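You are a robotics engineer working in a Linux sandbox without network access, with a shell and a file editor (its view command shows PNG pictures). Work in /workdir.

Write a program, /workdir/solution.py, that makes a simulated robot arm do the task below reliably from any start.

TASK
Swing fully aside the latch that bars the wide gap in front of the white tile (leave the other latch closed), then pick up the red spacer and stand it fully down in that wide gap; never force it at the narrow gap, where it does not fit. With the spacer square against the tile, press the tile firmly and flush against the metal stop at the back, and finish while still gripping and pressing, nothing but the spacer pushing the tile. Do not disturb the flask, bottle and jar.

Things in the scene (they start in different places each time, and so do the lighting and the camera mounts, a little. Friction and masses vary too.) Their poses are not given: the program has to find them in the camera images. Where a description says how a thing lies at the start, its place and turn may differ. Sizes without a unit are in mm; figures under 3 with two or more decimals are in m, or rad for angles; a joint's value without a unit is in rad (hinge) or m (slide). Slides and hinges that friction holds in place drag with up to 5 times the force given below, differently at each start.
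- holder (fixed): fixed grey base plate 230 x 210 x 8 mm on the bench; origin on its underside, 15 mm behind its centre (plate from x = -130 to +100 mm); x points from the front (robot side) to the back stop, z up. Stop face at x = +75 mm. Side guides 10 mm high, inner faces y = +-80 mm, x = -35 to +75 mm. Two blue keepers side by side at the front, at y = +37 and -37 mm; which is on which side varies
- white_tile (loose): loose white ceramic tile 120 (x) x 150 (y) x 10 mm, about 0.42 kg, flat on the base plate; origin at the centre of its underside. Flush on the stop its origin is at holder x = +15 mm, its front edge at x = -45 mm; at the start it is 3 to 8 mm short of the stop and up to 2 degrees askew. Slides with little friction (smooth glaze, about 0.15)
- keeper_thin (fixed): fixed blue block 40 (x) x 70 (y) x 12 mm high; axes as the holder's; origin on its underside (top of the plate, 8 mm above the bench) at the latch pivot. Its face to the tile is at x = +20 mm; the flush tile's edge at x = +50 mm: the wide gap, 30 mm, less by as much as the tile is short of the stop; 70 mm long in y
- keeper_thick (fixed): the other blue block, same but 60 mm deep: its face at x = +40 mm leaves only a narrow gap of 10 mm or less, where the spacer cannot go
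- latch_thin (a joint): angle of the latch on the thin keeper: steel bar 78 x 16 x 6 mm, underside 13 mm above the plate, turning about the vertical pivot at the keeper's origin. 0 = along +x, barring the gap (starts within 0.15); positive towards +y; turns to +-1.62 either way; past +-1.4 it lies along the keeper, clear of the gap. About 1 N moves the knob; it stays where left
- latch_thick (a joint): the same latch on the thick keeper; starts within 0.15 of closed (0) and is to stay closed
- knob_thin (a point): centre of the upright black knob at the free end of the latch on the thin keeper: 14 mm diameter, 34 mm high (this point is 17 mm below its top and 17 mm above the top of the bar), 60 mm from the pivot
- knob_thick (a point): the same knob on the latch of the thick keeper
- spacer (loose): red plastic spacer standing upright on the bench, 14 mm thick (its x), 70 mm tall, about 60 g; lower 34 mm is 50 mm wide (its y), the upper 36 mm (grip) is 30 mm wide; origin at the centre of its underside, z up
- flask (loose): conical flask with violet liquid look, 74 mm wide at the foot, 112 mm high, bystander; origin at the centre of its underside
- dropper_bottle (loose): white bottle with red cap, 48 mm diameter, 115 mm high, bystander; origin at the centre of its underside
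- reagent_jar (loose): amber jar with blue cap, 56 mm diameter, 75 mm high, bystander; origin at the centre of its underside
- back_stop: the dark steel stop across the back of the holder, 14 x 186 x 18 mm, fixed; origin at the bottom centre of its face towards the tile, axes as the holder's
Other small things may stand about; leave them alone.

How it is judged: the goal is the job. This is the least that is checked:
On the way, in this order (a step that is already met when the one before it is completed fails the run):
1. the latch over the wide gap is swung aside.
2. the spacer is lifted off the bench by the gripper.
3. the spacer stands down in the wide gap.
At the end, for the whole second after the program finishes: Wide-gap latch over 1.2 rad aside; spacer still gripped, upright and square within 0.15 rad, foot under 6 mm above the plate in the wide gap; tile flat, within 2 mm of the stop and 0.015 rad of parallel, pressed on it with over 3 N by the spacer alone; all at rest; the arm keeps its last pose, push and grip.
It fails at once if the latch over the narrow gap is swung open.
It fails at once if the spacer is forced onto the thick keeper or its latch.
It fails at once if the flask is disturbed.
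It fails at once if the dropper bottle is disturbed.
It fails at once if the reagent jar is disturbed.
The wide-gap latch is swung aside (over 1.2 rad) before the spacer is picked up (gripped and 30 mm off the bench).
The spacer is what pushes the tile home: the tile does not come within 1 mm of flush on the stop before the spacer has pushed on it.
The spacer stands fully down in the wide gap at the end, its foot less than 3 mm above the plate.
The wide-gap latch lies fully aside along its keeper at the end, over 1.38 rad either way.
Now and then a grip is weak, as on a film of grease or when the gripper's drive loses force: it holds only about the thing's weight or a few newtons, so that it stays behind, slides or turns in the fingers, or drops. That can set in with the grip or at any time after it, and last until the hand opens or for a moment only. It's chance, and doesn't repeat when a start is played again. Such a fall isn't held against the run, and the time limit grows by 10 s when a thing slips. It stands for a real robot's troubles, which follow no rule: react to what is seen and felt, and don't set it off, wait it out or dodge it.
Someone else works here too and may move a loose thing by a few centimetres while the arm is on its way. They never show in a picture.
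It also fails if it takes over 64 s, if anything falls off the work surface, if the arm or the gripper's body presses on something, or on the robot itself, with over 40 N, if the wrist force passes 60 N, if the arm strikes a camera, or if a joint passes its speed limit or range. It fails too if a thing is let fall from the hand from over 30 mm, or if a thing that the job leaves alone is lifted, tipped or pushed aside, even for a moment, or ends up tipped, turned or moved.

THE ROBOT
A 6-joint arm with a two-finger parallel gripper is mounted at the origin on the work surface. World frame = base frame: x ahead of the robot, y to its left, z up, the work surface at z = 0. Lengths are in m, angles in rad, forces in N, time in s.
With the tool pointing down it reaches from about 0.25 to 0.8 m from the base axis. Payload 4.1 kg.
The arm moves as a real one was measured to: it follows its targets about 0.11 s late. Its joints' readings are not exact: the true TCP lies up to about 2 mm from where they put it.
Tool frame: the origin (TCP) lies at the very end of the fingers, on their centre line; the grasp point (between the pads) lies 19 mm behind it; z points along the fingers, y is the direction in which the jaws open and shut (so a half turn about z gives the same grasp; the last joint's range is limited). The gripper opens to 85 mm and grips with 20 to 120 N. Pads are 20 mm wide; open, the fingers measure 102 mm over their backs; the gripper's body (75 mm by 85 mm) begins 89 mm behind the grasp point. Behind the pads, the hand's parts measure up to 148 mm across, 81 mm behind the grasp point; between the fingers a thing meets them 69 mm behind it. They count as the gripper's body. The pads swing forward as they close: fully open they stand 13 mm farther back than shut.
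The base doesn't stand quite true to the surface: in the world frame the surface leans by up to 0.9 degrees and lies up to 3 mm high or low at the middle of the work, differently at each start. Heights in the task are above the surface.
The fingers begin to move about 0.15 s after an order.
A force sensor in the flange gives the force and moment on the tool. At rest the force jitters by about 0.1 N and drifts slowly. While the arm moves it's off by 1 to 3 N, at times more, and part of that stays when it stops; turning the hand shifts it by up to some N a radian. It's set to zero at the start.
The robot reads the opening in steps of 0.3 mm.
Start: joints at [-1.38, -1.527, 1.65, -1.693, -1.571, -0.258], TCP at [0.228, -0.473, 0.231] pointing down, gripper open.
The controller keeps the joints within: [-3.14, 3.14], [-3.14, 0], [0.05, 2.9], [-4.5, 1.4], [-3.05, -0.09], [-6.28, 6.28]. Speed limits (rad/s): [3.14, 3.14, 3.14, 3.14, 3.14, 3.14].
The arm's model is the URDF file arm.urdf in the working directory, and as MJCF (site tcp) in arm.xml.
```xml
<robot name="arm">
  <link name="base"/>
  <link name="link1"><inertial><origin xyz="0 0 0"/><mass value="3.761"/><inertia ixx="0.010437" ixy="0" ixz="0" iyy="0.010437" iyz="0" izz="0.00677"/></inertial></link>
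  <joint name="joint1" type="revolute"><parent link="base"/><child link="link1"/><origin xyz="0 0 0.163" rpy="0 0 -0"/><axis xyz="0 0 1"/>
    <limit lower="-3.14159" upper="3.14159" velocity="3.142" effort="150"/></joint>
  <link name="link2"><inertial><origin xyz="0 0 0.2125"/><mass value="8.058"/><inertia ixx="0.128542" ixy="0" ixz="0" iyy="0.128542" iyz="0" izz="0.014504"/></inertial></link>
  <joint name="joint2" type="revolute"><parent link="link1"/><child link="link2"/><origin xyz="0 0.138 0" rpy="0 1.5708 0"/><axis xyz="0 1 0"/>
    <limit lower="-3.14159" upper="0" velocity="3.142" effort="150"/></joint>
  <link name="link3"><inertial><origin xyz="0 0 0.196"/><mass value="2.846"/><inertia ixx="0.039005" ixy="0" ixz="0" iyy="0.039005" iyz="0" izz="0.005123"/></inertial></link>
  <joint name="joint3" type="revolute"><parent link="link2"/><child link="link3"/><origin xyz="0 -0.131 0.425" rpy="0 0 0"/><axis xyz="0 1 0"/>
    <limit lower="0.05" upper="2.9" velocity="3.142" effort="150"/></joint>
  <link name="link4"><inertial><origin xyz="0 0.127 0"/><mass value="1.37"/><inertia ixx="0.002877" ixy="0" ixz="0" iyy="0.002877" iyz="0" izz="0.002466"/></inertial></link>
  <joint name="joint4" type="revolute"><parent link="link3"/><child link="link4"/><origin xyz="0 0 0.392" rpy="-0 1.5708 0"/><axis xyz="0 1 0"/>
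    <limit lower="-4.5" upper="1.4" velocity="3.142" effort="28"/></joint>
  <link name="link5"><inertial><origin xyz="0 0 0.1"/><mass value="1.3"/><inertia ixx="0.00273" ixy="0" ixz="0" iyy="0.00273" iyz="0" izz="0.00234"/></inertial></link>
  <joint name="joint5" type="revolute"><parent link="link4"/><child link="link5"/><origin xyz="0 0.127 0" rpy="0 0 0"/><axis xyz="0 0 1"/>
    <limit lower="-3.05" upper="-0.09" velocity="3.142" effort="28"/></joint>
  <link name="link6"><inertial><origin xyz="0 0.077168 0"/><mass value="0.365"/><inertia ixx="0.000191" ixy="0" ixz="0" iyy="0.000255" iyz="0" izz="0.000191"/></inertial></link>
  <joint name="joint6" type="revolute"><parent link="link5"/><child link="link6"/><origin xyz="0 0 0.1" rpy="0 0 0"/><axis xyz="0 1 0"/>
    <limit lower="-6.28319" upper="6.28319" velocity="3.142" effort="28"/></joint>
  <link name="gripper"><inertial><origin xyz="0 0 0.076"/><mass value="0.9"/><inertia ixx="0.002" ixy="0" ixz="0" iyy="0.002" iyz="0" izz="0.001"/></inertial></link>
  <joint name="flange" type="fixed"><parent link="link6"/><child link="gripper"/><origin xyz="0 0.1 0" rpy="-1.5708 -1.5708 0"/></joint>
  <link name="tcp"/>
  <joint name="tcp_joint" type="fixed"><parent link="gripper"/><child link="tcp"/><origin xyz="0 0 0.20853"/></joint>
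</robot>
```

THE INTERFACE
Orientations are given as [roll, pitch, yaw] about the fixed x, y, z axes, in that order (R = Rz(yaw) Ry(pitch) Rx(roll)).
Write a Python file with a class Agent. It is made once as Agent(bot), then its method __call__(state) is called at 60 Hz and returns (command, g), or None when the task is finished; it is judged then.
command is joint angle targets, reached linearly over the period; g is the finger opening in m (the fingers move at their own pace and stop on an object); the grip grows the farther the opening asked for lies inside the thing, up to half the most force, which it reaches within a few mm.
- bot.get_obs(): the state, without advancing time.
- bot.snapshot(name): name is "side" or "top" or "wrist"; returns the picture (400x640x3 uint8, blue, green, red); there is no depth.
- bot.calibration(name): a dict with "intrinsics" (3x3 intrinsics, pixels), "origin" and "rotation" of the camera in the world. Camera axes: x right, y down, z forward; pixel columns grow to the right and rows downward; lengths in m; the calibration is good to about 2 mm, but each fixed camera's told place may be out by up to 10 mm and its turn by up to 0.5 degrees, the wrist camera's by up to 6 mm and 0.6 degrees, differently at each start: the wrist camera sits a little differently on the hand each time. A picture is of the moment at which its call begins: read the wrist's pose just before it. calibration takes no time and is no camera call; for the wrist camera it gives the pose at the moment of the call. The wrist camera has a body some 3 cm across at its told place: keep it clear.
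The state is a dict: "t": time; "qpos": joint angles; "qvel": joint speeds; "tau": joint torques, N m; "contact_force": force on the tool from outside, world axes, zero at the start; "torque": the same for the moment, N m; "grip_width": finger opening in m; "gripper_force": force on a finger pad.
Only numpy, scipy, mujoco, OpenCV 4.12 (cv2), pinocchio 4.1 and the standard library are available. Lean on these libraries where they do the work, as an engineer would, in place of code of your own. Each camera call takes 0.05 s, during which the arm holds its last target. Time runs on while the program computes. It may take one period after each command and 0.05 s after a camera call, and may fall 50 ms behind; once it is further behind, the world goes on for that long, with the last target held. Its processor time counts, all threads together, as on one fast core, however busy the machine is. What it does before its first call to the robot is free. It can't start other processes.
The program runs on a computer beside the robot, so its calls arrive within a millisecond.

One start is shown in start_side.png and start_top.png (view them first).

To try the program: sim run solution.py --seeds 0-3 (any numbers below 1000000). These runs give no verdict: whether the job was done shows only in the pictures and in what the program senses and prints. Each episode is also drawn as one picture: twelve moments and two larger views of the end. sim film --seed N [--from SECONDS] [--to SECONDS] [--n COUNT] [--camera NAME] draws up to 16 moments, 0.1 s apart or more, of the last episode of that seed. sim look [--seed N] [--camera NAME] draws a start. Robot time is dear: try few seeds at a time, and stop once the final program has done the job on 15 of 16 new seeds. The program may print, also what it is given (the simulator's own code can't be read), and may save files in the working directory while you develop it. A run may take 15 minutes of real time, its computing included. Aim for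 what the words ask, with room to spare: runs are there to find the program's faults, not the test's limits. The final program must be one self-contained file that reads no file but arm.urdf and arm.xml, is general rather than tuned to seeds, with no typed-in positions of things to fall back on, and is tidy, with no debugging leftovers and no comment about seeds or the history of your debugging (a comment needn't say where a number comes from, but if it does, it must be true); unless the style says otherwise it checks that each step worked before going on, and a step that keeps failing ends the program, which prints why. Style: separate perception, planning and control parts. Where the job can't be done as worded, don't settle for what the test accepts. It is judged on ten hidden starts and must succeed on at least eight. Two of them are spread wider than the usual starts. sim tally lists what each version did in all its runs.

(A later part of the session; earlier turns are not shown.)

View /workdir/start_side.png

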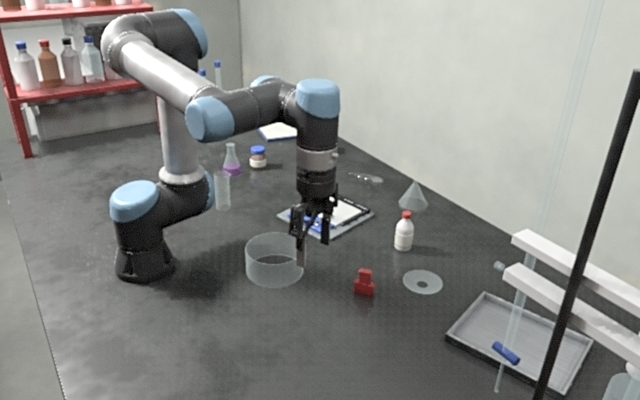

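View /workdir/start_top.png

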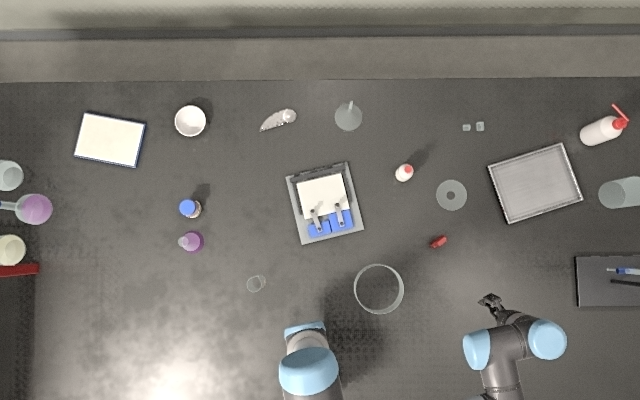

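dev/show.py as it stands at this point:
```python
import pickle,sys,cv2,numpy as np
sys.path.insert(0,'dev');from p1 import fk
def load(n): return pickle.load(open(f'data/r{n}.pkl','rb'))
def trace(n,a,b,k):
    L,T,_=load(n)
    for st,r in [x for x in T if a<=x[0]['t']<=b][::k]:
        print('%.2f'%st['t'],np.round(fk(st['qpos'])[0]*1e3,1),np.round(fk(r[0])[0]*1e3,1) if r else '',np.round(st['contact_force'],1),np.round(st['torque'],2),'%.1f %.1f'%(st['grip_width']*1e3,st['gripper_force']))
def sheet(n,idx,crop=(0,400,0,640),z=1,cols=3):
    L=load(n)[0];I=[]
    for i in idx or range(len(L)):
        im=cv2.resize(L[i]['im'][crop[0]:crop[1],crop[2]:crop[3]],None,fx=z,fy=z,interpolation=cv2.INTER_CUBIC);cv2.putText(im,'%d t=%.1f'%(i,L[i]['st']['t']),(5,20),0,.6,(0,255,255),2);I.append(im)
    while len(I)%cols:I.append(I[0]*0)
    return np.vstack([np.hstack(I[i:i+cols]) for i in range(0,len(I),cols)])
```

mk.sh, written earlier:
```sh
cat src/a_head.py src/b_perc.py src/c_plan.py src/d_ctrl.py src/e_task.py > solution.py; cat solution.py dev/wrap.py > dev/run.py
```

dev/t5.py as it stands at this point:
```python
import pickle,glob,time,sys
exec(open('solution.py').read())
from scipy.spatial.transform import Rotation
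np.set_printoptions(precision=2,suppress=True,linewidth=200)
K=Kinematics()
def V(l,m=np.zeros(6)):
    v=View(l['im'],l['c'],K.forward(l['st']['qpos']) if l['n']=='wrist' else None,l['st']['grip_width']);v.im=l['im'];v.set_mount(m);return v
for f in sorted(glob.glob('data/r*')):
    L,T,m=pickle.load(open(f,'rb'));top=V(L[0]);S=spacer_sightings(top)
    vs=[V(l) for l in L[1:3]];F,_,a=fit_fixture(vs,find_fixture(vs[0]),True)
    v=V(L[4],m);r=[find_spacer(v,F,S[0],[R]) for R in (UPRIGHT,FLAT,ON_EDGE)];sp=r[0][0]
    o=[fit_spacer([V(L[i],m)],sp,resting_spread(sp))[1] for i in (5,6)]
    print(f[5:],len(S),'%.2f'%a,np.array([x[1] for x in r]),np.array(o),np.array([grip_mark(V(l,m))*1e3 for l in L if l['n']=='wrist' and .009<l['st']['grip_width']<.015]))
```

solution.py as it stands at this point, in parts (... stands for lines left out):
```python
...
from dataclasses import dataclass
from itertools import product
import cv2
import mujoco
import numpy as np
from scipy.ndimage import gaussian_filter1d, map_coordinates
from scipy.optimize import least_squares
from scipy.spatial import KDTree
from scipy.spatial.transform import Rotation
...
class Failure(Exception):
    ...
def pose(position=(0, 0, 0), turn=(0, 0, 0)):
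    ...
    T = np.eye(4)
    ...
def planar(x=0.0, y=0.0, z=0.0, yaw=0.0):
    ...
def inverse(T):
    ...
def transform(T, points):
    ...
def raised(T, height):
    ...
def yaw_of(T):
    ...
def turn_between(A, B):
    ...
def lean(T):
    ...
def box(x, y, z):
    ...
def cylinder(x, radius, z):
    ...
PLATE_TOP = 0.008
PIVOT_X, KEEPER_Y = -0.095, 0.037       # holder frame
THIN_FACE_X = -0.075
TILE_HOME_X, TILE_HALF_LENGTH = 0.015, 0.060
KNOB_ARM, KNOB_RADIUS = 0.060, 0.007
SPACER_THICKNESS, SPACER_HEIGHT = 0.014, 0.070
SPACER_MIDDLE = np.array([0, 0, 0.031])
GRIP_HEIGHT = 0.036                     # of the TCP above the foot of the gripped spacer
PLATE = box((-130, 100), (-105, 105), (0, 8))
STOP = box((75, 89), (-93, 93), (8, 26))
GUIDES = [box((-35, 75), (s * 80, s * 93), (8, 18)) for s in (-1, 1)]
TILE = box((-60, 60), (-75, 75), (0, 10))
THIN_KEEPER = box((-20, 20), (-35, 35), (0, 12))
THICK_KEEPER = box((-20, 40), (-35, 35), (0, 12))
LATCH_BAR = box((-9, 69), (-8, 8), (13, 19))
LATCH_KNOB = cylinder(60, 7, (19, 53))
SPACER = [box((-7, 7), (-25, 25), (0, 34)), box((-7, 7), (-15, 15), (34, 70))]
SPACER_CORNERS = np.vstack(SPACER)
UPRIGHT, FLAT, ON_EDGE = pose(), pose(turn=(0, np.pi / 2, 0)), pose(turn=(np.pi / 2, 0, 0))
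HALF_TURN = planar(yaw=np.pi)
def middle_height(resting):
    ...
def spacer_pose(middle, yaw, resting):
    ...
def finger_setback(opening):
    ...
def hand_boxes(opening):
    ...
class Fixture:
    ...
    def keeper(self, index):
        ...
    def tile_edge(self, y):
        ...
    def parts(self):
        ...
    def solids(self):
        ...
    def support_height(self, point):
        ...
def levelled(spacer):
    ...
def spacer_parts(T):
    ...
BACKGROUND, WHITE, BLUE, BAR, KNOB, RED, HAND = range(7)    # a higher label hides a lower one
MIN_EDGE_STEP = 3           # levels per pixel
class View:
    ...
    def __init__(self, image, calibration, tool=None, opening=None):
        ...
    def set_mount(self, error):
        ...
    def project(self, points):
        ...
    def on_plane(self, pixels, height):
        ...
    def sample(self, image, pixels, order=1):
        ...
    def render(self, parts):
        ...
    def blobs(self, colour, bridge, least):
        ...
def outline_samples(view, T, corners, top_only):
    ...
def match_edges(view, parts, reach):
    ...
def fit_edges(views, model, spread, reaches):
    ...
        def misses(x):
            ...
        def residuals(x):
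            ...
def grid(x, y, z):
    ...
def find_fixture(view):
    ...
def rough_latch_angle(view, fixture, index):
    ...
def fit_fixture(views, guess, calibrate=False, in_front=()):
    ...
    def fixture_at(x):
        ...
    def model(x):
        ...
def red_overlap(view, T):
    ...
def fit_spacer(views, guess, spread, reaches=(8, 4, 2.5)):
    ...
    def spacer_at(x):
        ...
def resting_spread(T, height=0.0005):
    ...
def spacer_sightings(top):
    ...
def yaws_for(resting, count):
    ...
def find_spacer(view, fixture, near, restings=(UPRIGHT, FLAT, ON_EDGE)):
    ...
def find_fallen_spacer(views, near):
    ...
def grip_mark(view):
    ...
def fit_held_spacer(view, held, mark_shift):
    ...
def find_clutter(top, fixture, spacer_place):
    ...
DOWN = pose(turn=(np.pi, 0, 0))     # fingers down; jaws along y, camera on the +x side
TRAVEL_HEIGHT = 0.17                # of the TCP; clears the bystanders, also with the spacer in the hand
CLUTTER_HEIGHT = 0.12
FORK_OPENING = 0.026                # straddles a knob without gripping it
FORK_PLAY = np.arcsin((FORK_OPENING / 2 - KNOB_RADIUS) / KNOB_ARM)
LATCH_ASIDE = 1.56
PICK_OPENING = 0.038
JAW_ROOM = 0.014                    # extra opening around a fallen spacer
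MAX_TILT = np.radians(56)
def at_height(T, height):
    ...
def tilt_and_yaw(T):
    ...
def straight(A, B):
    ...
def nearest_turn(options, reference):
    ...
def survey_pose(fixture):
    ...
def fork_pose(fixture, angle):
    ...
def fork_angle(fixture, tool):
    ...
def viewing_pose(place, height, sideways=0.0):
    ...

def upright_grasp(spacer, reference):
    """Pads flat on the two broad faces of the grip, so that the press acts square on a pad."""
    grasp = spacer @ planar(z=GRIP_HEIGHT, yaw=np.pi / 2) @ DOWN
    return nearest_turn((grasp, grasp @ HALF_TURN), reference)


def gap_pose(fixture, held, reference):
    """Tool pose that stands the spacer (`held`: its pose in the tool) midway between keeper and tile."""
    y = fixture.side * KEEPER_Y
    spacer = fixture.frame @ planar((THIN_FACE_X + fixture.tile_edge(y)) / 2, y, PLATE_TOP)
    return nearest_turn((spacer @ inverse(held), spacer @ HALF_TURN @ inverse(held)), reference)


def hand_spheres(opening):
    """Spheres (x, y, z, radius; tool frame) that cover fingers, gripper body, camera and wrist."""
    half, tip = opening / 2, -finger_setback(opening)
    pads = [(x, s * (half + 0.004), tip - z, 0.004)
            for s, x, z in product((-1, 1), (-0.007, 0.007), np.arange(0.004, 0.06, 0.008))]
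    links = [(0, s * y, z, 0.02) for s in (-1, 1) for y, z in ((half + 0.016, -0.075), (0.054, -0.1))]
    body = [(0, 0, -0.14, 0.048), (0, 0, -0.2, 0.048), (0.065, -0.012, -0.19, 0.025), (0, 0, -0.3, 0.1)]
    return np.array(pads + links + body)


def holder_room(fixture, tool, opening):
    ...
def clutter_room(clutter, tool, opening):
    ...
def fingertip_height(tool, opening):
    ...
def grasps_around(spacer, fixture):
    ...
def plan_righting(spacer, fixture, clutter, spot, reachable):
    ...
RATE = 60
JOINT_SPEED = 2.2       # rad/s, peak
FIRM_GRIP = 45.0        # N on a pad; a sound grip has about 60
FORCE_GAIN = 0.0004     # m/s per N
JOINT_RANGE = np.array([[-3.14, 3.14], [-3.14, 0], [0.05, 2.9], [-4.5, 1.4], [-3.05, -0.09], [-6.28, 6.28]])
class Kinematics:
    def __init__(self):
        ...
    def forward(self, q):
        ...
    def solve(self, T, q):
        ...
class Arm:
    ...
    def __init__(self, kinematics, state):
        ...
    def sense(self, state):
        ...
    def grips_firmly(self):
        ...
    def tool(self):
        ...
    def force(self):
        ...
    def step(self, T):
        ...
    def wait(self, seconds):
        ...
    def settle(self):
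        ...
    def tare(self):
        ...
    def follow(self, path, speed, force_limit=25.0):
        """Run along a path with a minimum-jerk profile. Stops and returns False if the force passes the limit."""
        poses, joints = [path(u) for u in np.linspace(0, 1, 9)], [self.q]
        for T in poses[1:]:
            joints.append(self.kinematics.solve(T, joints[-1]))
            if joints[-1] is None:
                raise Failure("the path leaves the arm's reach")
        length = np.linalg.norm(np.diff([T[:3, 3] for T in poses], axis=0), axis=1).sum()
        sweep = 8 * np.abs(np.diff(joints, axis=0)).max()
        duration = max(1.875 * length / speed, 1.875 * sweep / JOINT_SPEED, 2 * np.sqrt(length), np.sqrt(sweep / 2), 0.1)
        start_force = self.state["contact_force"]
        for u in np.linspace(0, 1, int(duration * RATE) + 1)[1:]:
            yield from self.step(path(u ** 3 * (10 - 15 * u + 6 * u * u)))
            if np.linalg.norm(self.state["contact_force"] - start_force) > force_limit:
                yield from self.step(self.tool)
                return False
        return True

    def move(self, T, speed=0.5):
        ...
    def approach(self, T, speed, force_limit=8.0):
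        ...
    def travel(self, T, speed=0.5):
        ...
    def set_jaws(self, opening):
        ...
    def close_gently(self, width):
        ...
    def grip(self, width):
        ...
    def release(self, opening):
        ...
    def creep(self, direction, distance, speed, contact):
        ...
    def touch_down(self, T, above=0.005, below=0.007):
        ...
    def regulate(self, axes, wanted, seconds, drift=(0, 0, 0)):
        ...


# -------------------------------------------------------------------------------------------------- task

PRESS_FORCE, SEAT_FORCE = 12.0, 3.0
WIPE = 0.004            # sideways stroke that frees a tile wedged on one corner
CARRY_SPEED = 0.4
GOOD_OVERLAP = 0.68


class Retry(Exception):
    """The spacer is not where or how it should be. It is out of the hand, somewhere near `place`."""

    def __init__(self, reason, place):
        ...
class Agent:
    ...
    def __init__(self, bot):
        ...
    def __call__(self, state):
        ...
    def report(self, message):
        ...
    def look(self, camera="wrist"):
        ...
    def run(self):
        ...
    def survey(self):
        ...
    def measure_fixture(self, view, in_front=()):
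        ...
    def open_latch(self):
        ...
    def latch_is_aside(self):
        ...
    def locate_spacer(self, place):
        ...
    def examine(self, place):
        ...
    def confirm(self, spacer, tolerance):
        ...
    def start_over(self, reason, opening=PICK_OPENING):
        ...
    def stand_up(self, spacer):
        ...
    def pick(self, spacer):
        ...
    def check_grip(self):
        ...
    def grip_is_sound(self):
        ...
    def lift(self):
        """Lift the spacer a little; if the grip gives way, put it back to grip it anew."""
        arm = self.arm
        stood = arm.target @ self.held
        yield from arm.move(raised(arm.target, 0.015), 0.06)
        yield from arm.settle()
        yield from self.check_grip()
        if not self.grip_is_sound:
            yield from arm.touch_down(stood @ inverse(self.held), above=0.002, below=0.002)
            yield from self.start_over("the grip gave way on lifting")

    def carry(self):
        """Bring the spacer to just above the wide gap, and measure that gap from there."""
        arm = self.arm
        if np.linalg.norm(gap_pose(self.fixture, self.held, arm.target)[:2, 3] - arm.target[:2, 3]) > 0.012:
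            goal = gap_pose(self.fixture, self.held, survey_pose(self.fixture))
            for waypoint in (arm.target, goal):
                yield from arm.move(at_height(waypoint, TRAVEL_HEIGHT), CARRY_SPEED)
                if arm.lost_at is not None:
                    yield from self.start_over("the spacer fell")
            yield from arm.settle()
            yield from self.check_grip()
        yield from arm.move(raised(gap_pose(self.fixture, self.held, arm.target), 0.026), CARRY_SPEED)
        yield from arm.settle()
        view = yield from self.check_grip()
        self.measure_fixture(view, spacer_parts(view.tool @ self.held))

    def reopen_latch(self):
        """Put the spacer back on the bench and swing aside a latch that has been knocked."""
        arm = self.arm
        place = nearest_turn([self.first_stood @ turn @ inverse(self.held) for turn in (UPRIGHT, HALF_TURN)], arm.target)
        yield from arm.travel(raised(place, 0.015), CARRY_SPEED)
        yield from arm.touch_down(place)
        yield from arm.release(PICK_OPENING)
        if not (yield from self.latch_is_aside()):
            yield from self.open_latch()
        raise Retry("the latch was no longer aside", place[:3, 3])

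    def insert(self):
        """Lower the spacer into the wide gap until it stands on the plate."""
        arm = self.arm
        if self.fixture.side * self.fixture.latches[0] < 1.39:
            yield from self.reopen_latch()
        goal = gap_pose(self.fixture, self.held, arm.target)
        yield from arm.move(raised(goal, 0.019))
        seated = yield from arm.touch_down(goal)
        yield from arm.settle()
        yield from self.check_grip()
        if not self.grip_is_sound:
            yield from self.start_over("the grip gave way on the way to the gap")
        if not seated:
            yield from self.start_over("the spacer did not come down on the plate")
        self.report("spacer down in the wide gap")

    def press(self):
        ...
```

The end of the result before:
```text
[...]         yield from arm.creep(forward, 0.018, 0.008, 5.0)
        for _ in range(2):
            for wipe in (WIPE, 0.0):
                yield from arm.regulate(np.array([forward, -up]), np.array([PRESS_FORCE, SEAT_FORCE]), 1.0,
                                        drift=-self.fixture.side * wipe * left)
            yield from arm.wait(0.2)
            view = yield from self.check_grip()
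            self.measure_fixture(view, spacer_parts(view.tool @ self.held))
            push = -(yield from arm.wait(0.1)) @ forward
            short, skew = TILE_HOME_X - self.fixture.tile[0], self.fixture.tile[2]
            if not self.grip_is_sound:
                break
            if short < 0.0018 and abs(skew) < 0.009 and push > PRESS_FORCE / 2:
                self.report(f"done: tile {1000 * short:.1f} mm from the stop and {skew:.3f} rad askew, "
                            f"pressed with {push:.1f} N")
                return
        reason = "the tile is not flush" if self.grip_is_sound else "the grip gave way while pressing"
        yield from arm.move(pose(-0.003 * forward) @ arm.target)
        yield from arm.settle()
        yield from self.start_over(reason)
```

```bash
cd /workdir; python - <<'E'
def sub(s,a,b):
    assert a in s,a
    return s.replace(a,b)
s=open('src/d_ctrl.py').read()
s=sub(s,'''Stops and returns False if the force passes the limit."""''','''Stops and returns False if the force passes the limit.
        It also stops if the held thing is lost, which the task learns from `lost_at`."""''')
s=sub(s,'''            yield from self.step(path(u ** 3''','''            if self.lost_at is not None:
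                break
            yield from self.step(path(u ** 3''')
s=sub(s,"        duration = max(1.875 * length / speed, 1.875 * sweep / JOINT_SPEED, 2 * np.sqrt(length), np.sqrt(sweep / 2), 0.1)","        for_speed = 1.875 * max(length / speed, sweep / JOINT_SPEED)\n        for_acceleration = max(2 * np.sqrt(length), np.sqrt(sweep / 2))\n        duration = max(for_speed, for_acceleration, 0.1)")
open('src/d_ctrl.py','w').write(s)
s=open('src/e_task.py').read()
s=sub(s,'''                yield from arm.move(at_height(waypoint, TRAVEL_HEIGHT), CARRY_SPEED)
                if arm.lost_at is not None:
                    yield from self.start_over("the spacer fell")
''','''                yield from arm.move(at_height(waypoint, TRAVEL_HEIGHT), CARRY_SPEED)
''')
s=sub(s,"arm.target), 0.026), CARRY_SPEED)","arm.target), HOVER), CARRY_SPEED)")
s=sub(s,"raised(goal, 0.019)","raised(goal, HOVER)")
s=sub(s,"GOOD_OVERLAP =","HOVER = 0.038           # foot above the plate; the fingers then clear a spacer that has dropped into the gap\nGOOD_OVERLAP =")
s=sub(s,'''        place = nearest_turn([self.first_stood @ turn @ inverse(self.held) for turn in (UPRIGHT, HALF_TURN)], arm.target)
''','''        place = standing_pose(self.first_stood, self.held, arm.target)
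''')
s=sub(s,"stood @ inverse(self.held), above","standing_pose(stood, self.held, arm.target), above")
open('src/e_task.py','w').write(s)
s=open('src/c_plan.py').read()
a=s.index("def gap_pose");b=s.index("def hand_spheres")
s=s[:a]+'''def standing_pose(spacer, held, reference):
    """Tool pose that stands the spacer (`held`: its pose in the tool) as given, either face forward."""
    return nearest_turn((spacer @ inverse(held), spacer @ HALF_TURN @ inverse(held)), reference)


def gap_pose(fixture, held, reference):
    """Tool pose that stands the held spacer midway between the thin keeper and the tile."""
    y = fixture.side * KEEPER_Y
    spacer = fixture.frame @ planar((THIN_FACE_X + fixture.tile_edge(y)) / 2, y, PLATE_TOP)
    return standing_pose(spacer, held, reference)


'''+s[b:]
open('src/c_plan.py','w').write(s)
E
sh mk.sh; awk 'length>120{print FILENAME": "FNR}' solution.py; sim run solution.py --seeds 2000-2007 | grep -v drawn
```

```text
seed 2000: ran (27.37 s, 0.07 s of it while the program computed)
  peaks (forces smoothed over 0.04 s; joint_speed as a share of its limit): {'wrist_N': 11.8, 'joint_speed': 0.69}; upsets: ['spacer was moved 18 mm at 0.6 s']
  printed:
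      8.9 s  latch aside at 1.51 rad
     22.0 s  spacer down in the wide gap
     26.1 s  done: tile -0.5 mm from the stop and 0.004 rad askew, pressed with 11.5 N
seed 2001: stopped at 64.00 s: out of time (64.0 s, 0.08 s of it while the program computed)
  peaks (forces smoothed over 0.04 s; joint_speed as a share of its limit): {'wrist_N': 13.32, 'joint_speed': 0.69}
  printed:
     10.1 s  latch aside at -1.59 rad
     20.3 s  spacer down in the wide gap
     28.0 s  the tile is not flush; trying again
     35.4 s  spacer down in the wide gap
     42.8 s  the tile is not flush; trying again
     50.2 s  spacer down in the wide gap
     57.6 s  the tile is not flush; trying again
seed 2002: ran (40.33 s, 0.2 s of it while the program computed)
  peaks (forces smoothed over 0.04 s; joint_speed as a share of its limit): {'wrist_N': 12.77, 'joint_speed': 0.69}
  printed:
     11.1 s  latch aside at -1.59 rad
     24.9 s  the grip gave way on the way to the gap; trying again
     32.4 s  spacer down in the wide gap
     39.0 s  done: tile 0.2 mm from the stop and 0.003 rad askew, pressed with 12.0 N
seed 2003: ran (28.42 s, 0.09 s of it while the program computed)
  peaks (forces smoothed over 0.04 s; joint_speed as a share of its limit): {'wrist_N': 13.19, 'joint_speed': 0.69}
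  printed:
      8.6 s  latch aside at 1.55 rad
     20.5 s  spacer down in the wide gap
     27.1 s  done: tile 1.0 mm from the stop and -0.005 rad askew, pressed with 12.0 N
seed 2004: ran (35.18 s, 0.1 s of it while the program computed)
  peaks (forces smoothed over 0.04 s; joint_speed as a share of its limit): {'wrist_N': 12.59, 'joint_speed': 0.68}; upsets: ['spacer was moved 35 mm at 1.0 s']
  printed:
     11.0 s  latch aside at -1.56 rad
     19.1 s  the grip gave way on lifting; trying again
     29.5 s  spacer down in the wide gap
     33.9 s  done: tile 0.1 mm from the stop and 0.001 rad askew, pressed with 11.8 N
seed 2005: ran (25.3 s, 0.08 s of it while the program computed)
  peaks (forces smoothed over 0.04 s; joint_speed as a share of its limit): {'wrist_N': 12.15, 'joint_speed': 0.69}; upsets: ['spacer was moved 27 mm at 10.2 s']
  printed:
      9.0 s  latch aside at 1.54 rad
     19.9 s  spacer down in the wide gap
     24.0 s  done: tile -0.3 mm from the stop and 0.002 rad askew, pressed with 11.8 N
seed 2006: ran (27.75 s, 0.1 s of it while the program computed)
  peaks (forces smoothed over 0.04 s; joint_speed as a share of its limit): {'wrist_N': 11.92, 'joint_speed': 0.68}; upsets: ['spacer was moved 24 mm at 1.0 s']
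  printed:
      9.4 s  latch aside at 1.55 rad
     22.2 s  spacer down in the wide gap
     26.4 s  done: tile -0.2 mm from the stop and 0.002 rad askew, pressed with 11.7 N
seed 2007: ran (26.29 s, 0.09 s of it while the program computed)
  peaks (forces smoothed over 0.04 s; joint_speed as a share of its limit): {'wrist_N': 12.45, 'joint_speed': 0.69}; upsets: ['spacer was moved 34 mm at 0.8 s']
  printed:
      8.8 s  latch aside at 1.54 rad
     20.8 s  spacer down in the wide gap
     25.0 s  done: tile -0.3 mm from the stop and 0.001 rad askew, pressed with 11.7 N
8 run
```

```bash
cd /workdir; cat dev/run.py - > dev/runs.py <<'E'
_spy('fit_fixture',lambda r:(r[0].tile*1e3,r[0].latches,round(r[2],2)))
_so=_A.start_over
def so(s,reason,*a):
    if 'flush' in reason: raise Failure(reason)
    yield from _so(s,reason,*a)
_A.start_over=so
E
sim run dev/runs.py --seeds 2001-2003 | grep -v drawn
```

```text
seed 2001: ran (28.42 s, 0.07 s of it while the program computed)
  peaks (forces smoothed over 0.04 s; joint_speed as a share of its limit): {'wrist_N': 13.06, 'joint_speed': 0.69}
  printed:
             fit_fixture (array([10.1698, -0.2427,  5.1672]), array([-0.1159, -0.106 ]), np.float64(0.96))
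             fit_fixture (array([ 9.9449, -0.6569,  4.7736]), array([-1.5878, -0.1151]), np.float64(0.97))
     10.1 s  latch aside at -1.59 rad
             find_spacer [ 0.4958 -0.2563 -0.    ] up=[ 0.0001 -0.0035  1.    ] 0.93
             fit_fixture (array([ 9.4212, -0.6611,  8.0187]), array([-1.5859, -0.1151]), np.float64(1.0))
     20.3 s  spacer down in the wide gap
             fit_fixture (array([15.0513, -0.6029, 10.3809]), array([-1.5843, -0.1151]), np.float64(0.87))
             fit_fixture (array([14.9682, -0.6033, 12.333 ]), array([-1.5874, -0.1151]), np.float64(0.84))
     27.1 s  giving up: the tile is not flush
    log data/r09759.pkl t=27.1 [-15.25 -15.25 -15.25 -15.25 -14.75 -15.   -15.  ]
seed 2002: ran (29.42 s, 0.21 s of it while the program computed)
  peaks (forces smoothed over 0.04 s; joint_speed as a share of its limit): {'wrist_N': 11.84, 'joint_speed': 0.69}
  printed:
             fit_fixture (array([ 9.6187,  1.2071, -2.5941]), array([-0.0564,  0.0883]), np.float64(0.96))
             fit_fixture (array([ 9.322 ,  0.9093, -1.7794]), array([-1.585,  0.076]), np.float64(0.99))
     11.1 s  latch aside at -1.59 rad
             find_spacer [ 0.4899 -0.3451 -0.0003] up=[-0.0023  0.0011  1.    ] 0.94
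             fit_fixture (array([ 9.1034,  0.9097, -1.7244]), array([-1.584,  0.076]), np.float64(1.0))
     23.8 s  spacer down in the wide gap
             fit_fixture (array([14.6006,  0.9201,  3.1948]), array([-1.5823,  0.076 ]), np.float64(0.67))
     28.1 s  done: tile 0.4 mm from the stop and 0.003 rad askew, pressed with 11.9 N
    log data/r84376.pkl t=28.1 [-14.75 -14.75 -14.   -14.   -14.   -14.25]
seed 2003: ran (28.42 s, 0.09 s of it while the program computed)
  peaks (forces smoothed over 0.04 s; joint_speed as a share of its limit): {'wrist_N': 13.19, 'joint_speed': 0.69}
  printed:
             fit_fixture (array([  8.4062,   0.0402, -34.9377]), array([0.1189, 0.0689]), np.float64(0.93))
             fit_fixture (array([  8.4149,  -0.0326, -34.9809]), array([1.5477, 0.0707]), np.float64(0.96))
      8.6 s  latch aside at 1.55 rad
             find_spacer [ 0.4596 -0.3776 -0.0042] up=[-0.0106 -0.0015  0.9999] 0.94
             fit_fixture (array([  8.1311,  -0.1147, -33.7851]), array([1.5645, 0.0714]), np.float64(0.95))
     20.5 s  spacer down in the wide gap
             fit_fixture (array([12.8713, -0.0661, -3.2702]), array([1.5771, 0.0714]), np.float64(0.81))
             fit_fixture (array([14.0114, -0.1064, -5.295 ]), array([1.5733, 0.0692]), np.float64(0.77))
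     27.1 s  done: tile 1.0 mm from the stop and -0.005 rad askew, pressed with 12.0 N
    log data/r68384.pkl t=27.1 [-16.   -16.25 -16.   -16.   -15.5  -15.5  -15.5 ]
3 run
```

```bash
cd /workdir; cat > dev/t10.py <<'E'
exec(open('dev/t5.py').read().split("for f in sorted")[0])
sys.path.insert(0,'dev');from show import *
H0=inverse(planar(z=.036,yaw=np.pi/2)@DOWN);ims=[]
for n in ('09759',84376,68384):
    L,T,m=load(n)
    vs=[V(l) for l in L[1:3]];F,_,a=fit_fixture(vs,find_fixture(vs[0]),True);F.latches[0]=1.56*F.side
    for i in (3,10,12):
        v=V(L[i],m);F,_,a=fit_fixture([v],F,in_front=spacer_parts(v.tool@H0))
    im=cv2.resize(v.im,None,fx=2.5,fy=2.5,interpolation=cv2.INTER_CUBIC);raw=im.copy()
    P=F.parts()+[(HAND,T,c) for _,T,c in spacer_parts(v.tool@H0)]
    for k,p,e,nn in match_edges(v,P,4):
        for a,b in zip(e,v.project(transform(P[k][1],p))):
            cv2.circle(im,tuple((a*2.5+1).astype(int)),2,(0,0,255),-1);cv2.circle(im,tuple((b*2.5+1).astype(int)),1,(0,255,0),-1)
    y=300 if F.side<0 else 50
    ims.append(np.hstack([raw[y:y+680,200:1150],im[y:y+680,200:1150]]))
cv2.imwrite('m.png',np.vstack(ims))
E
python dev/t10.py
```

View /workdir/m.png

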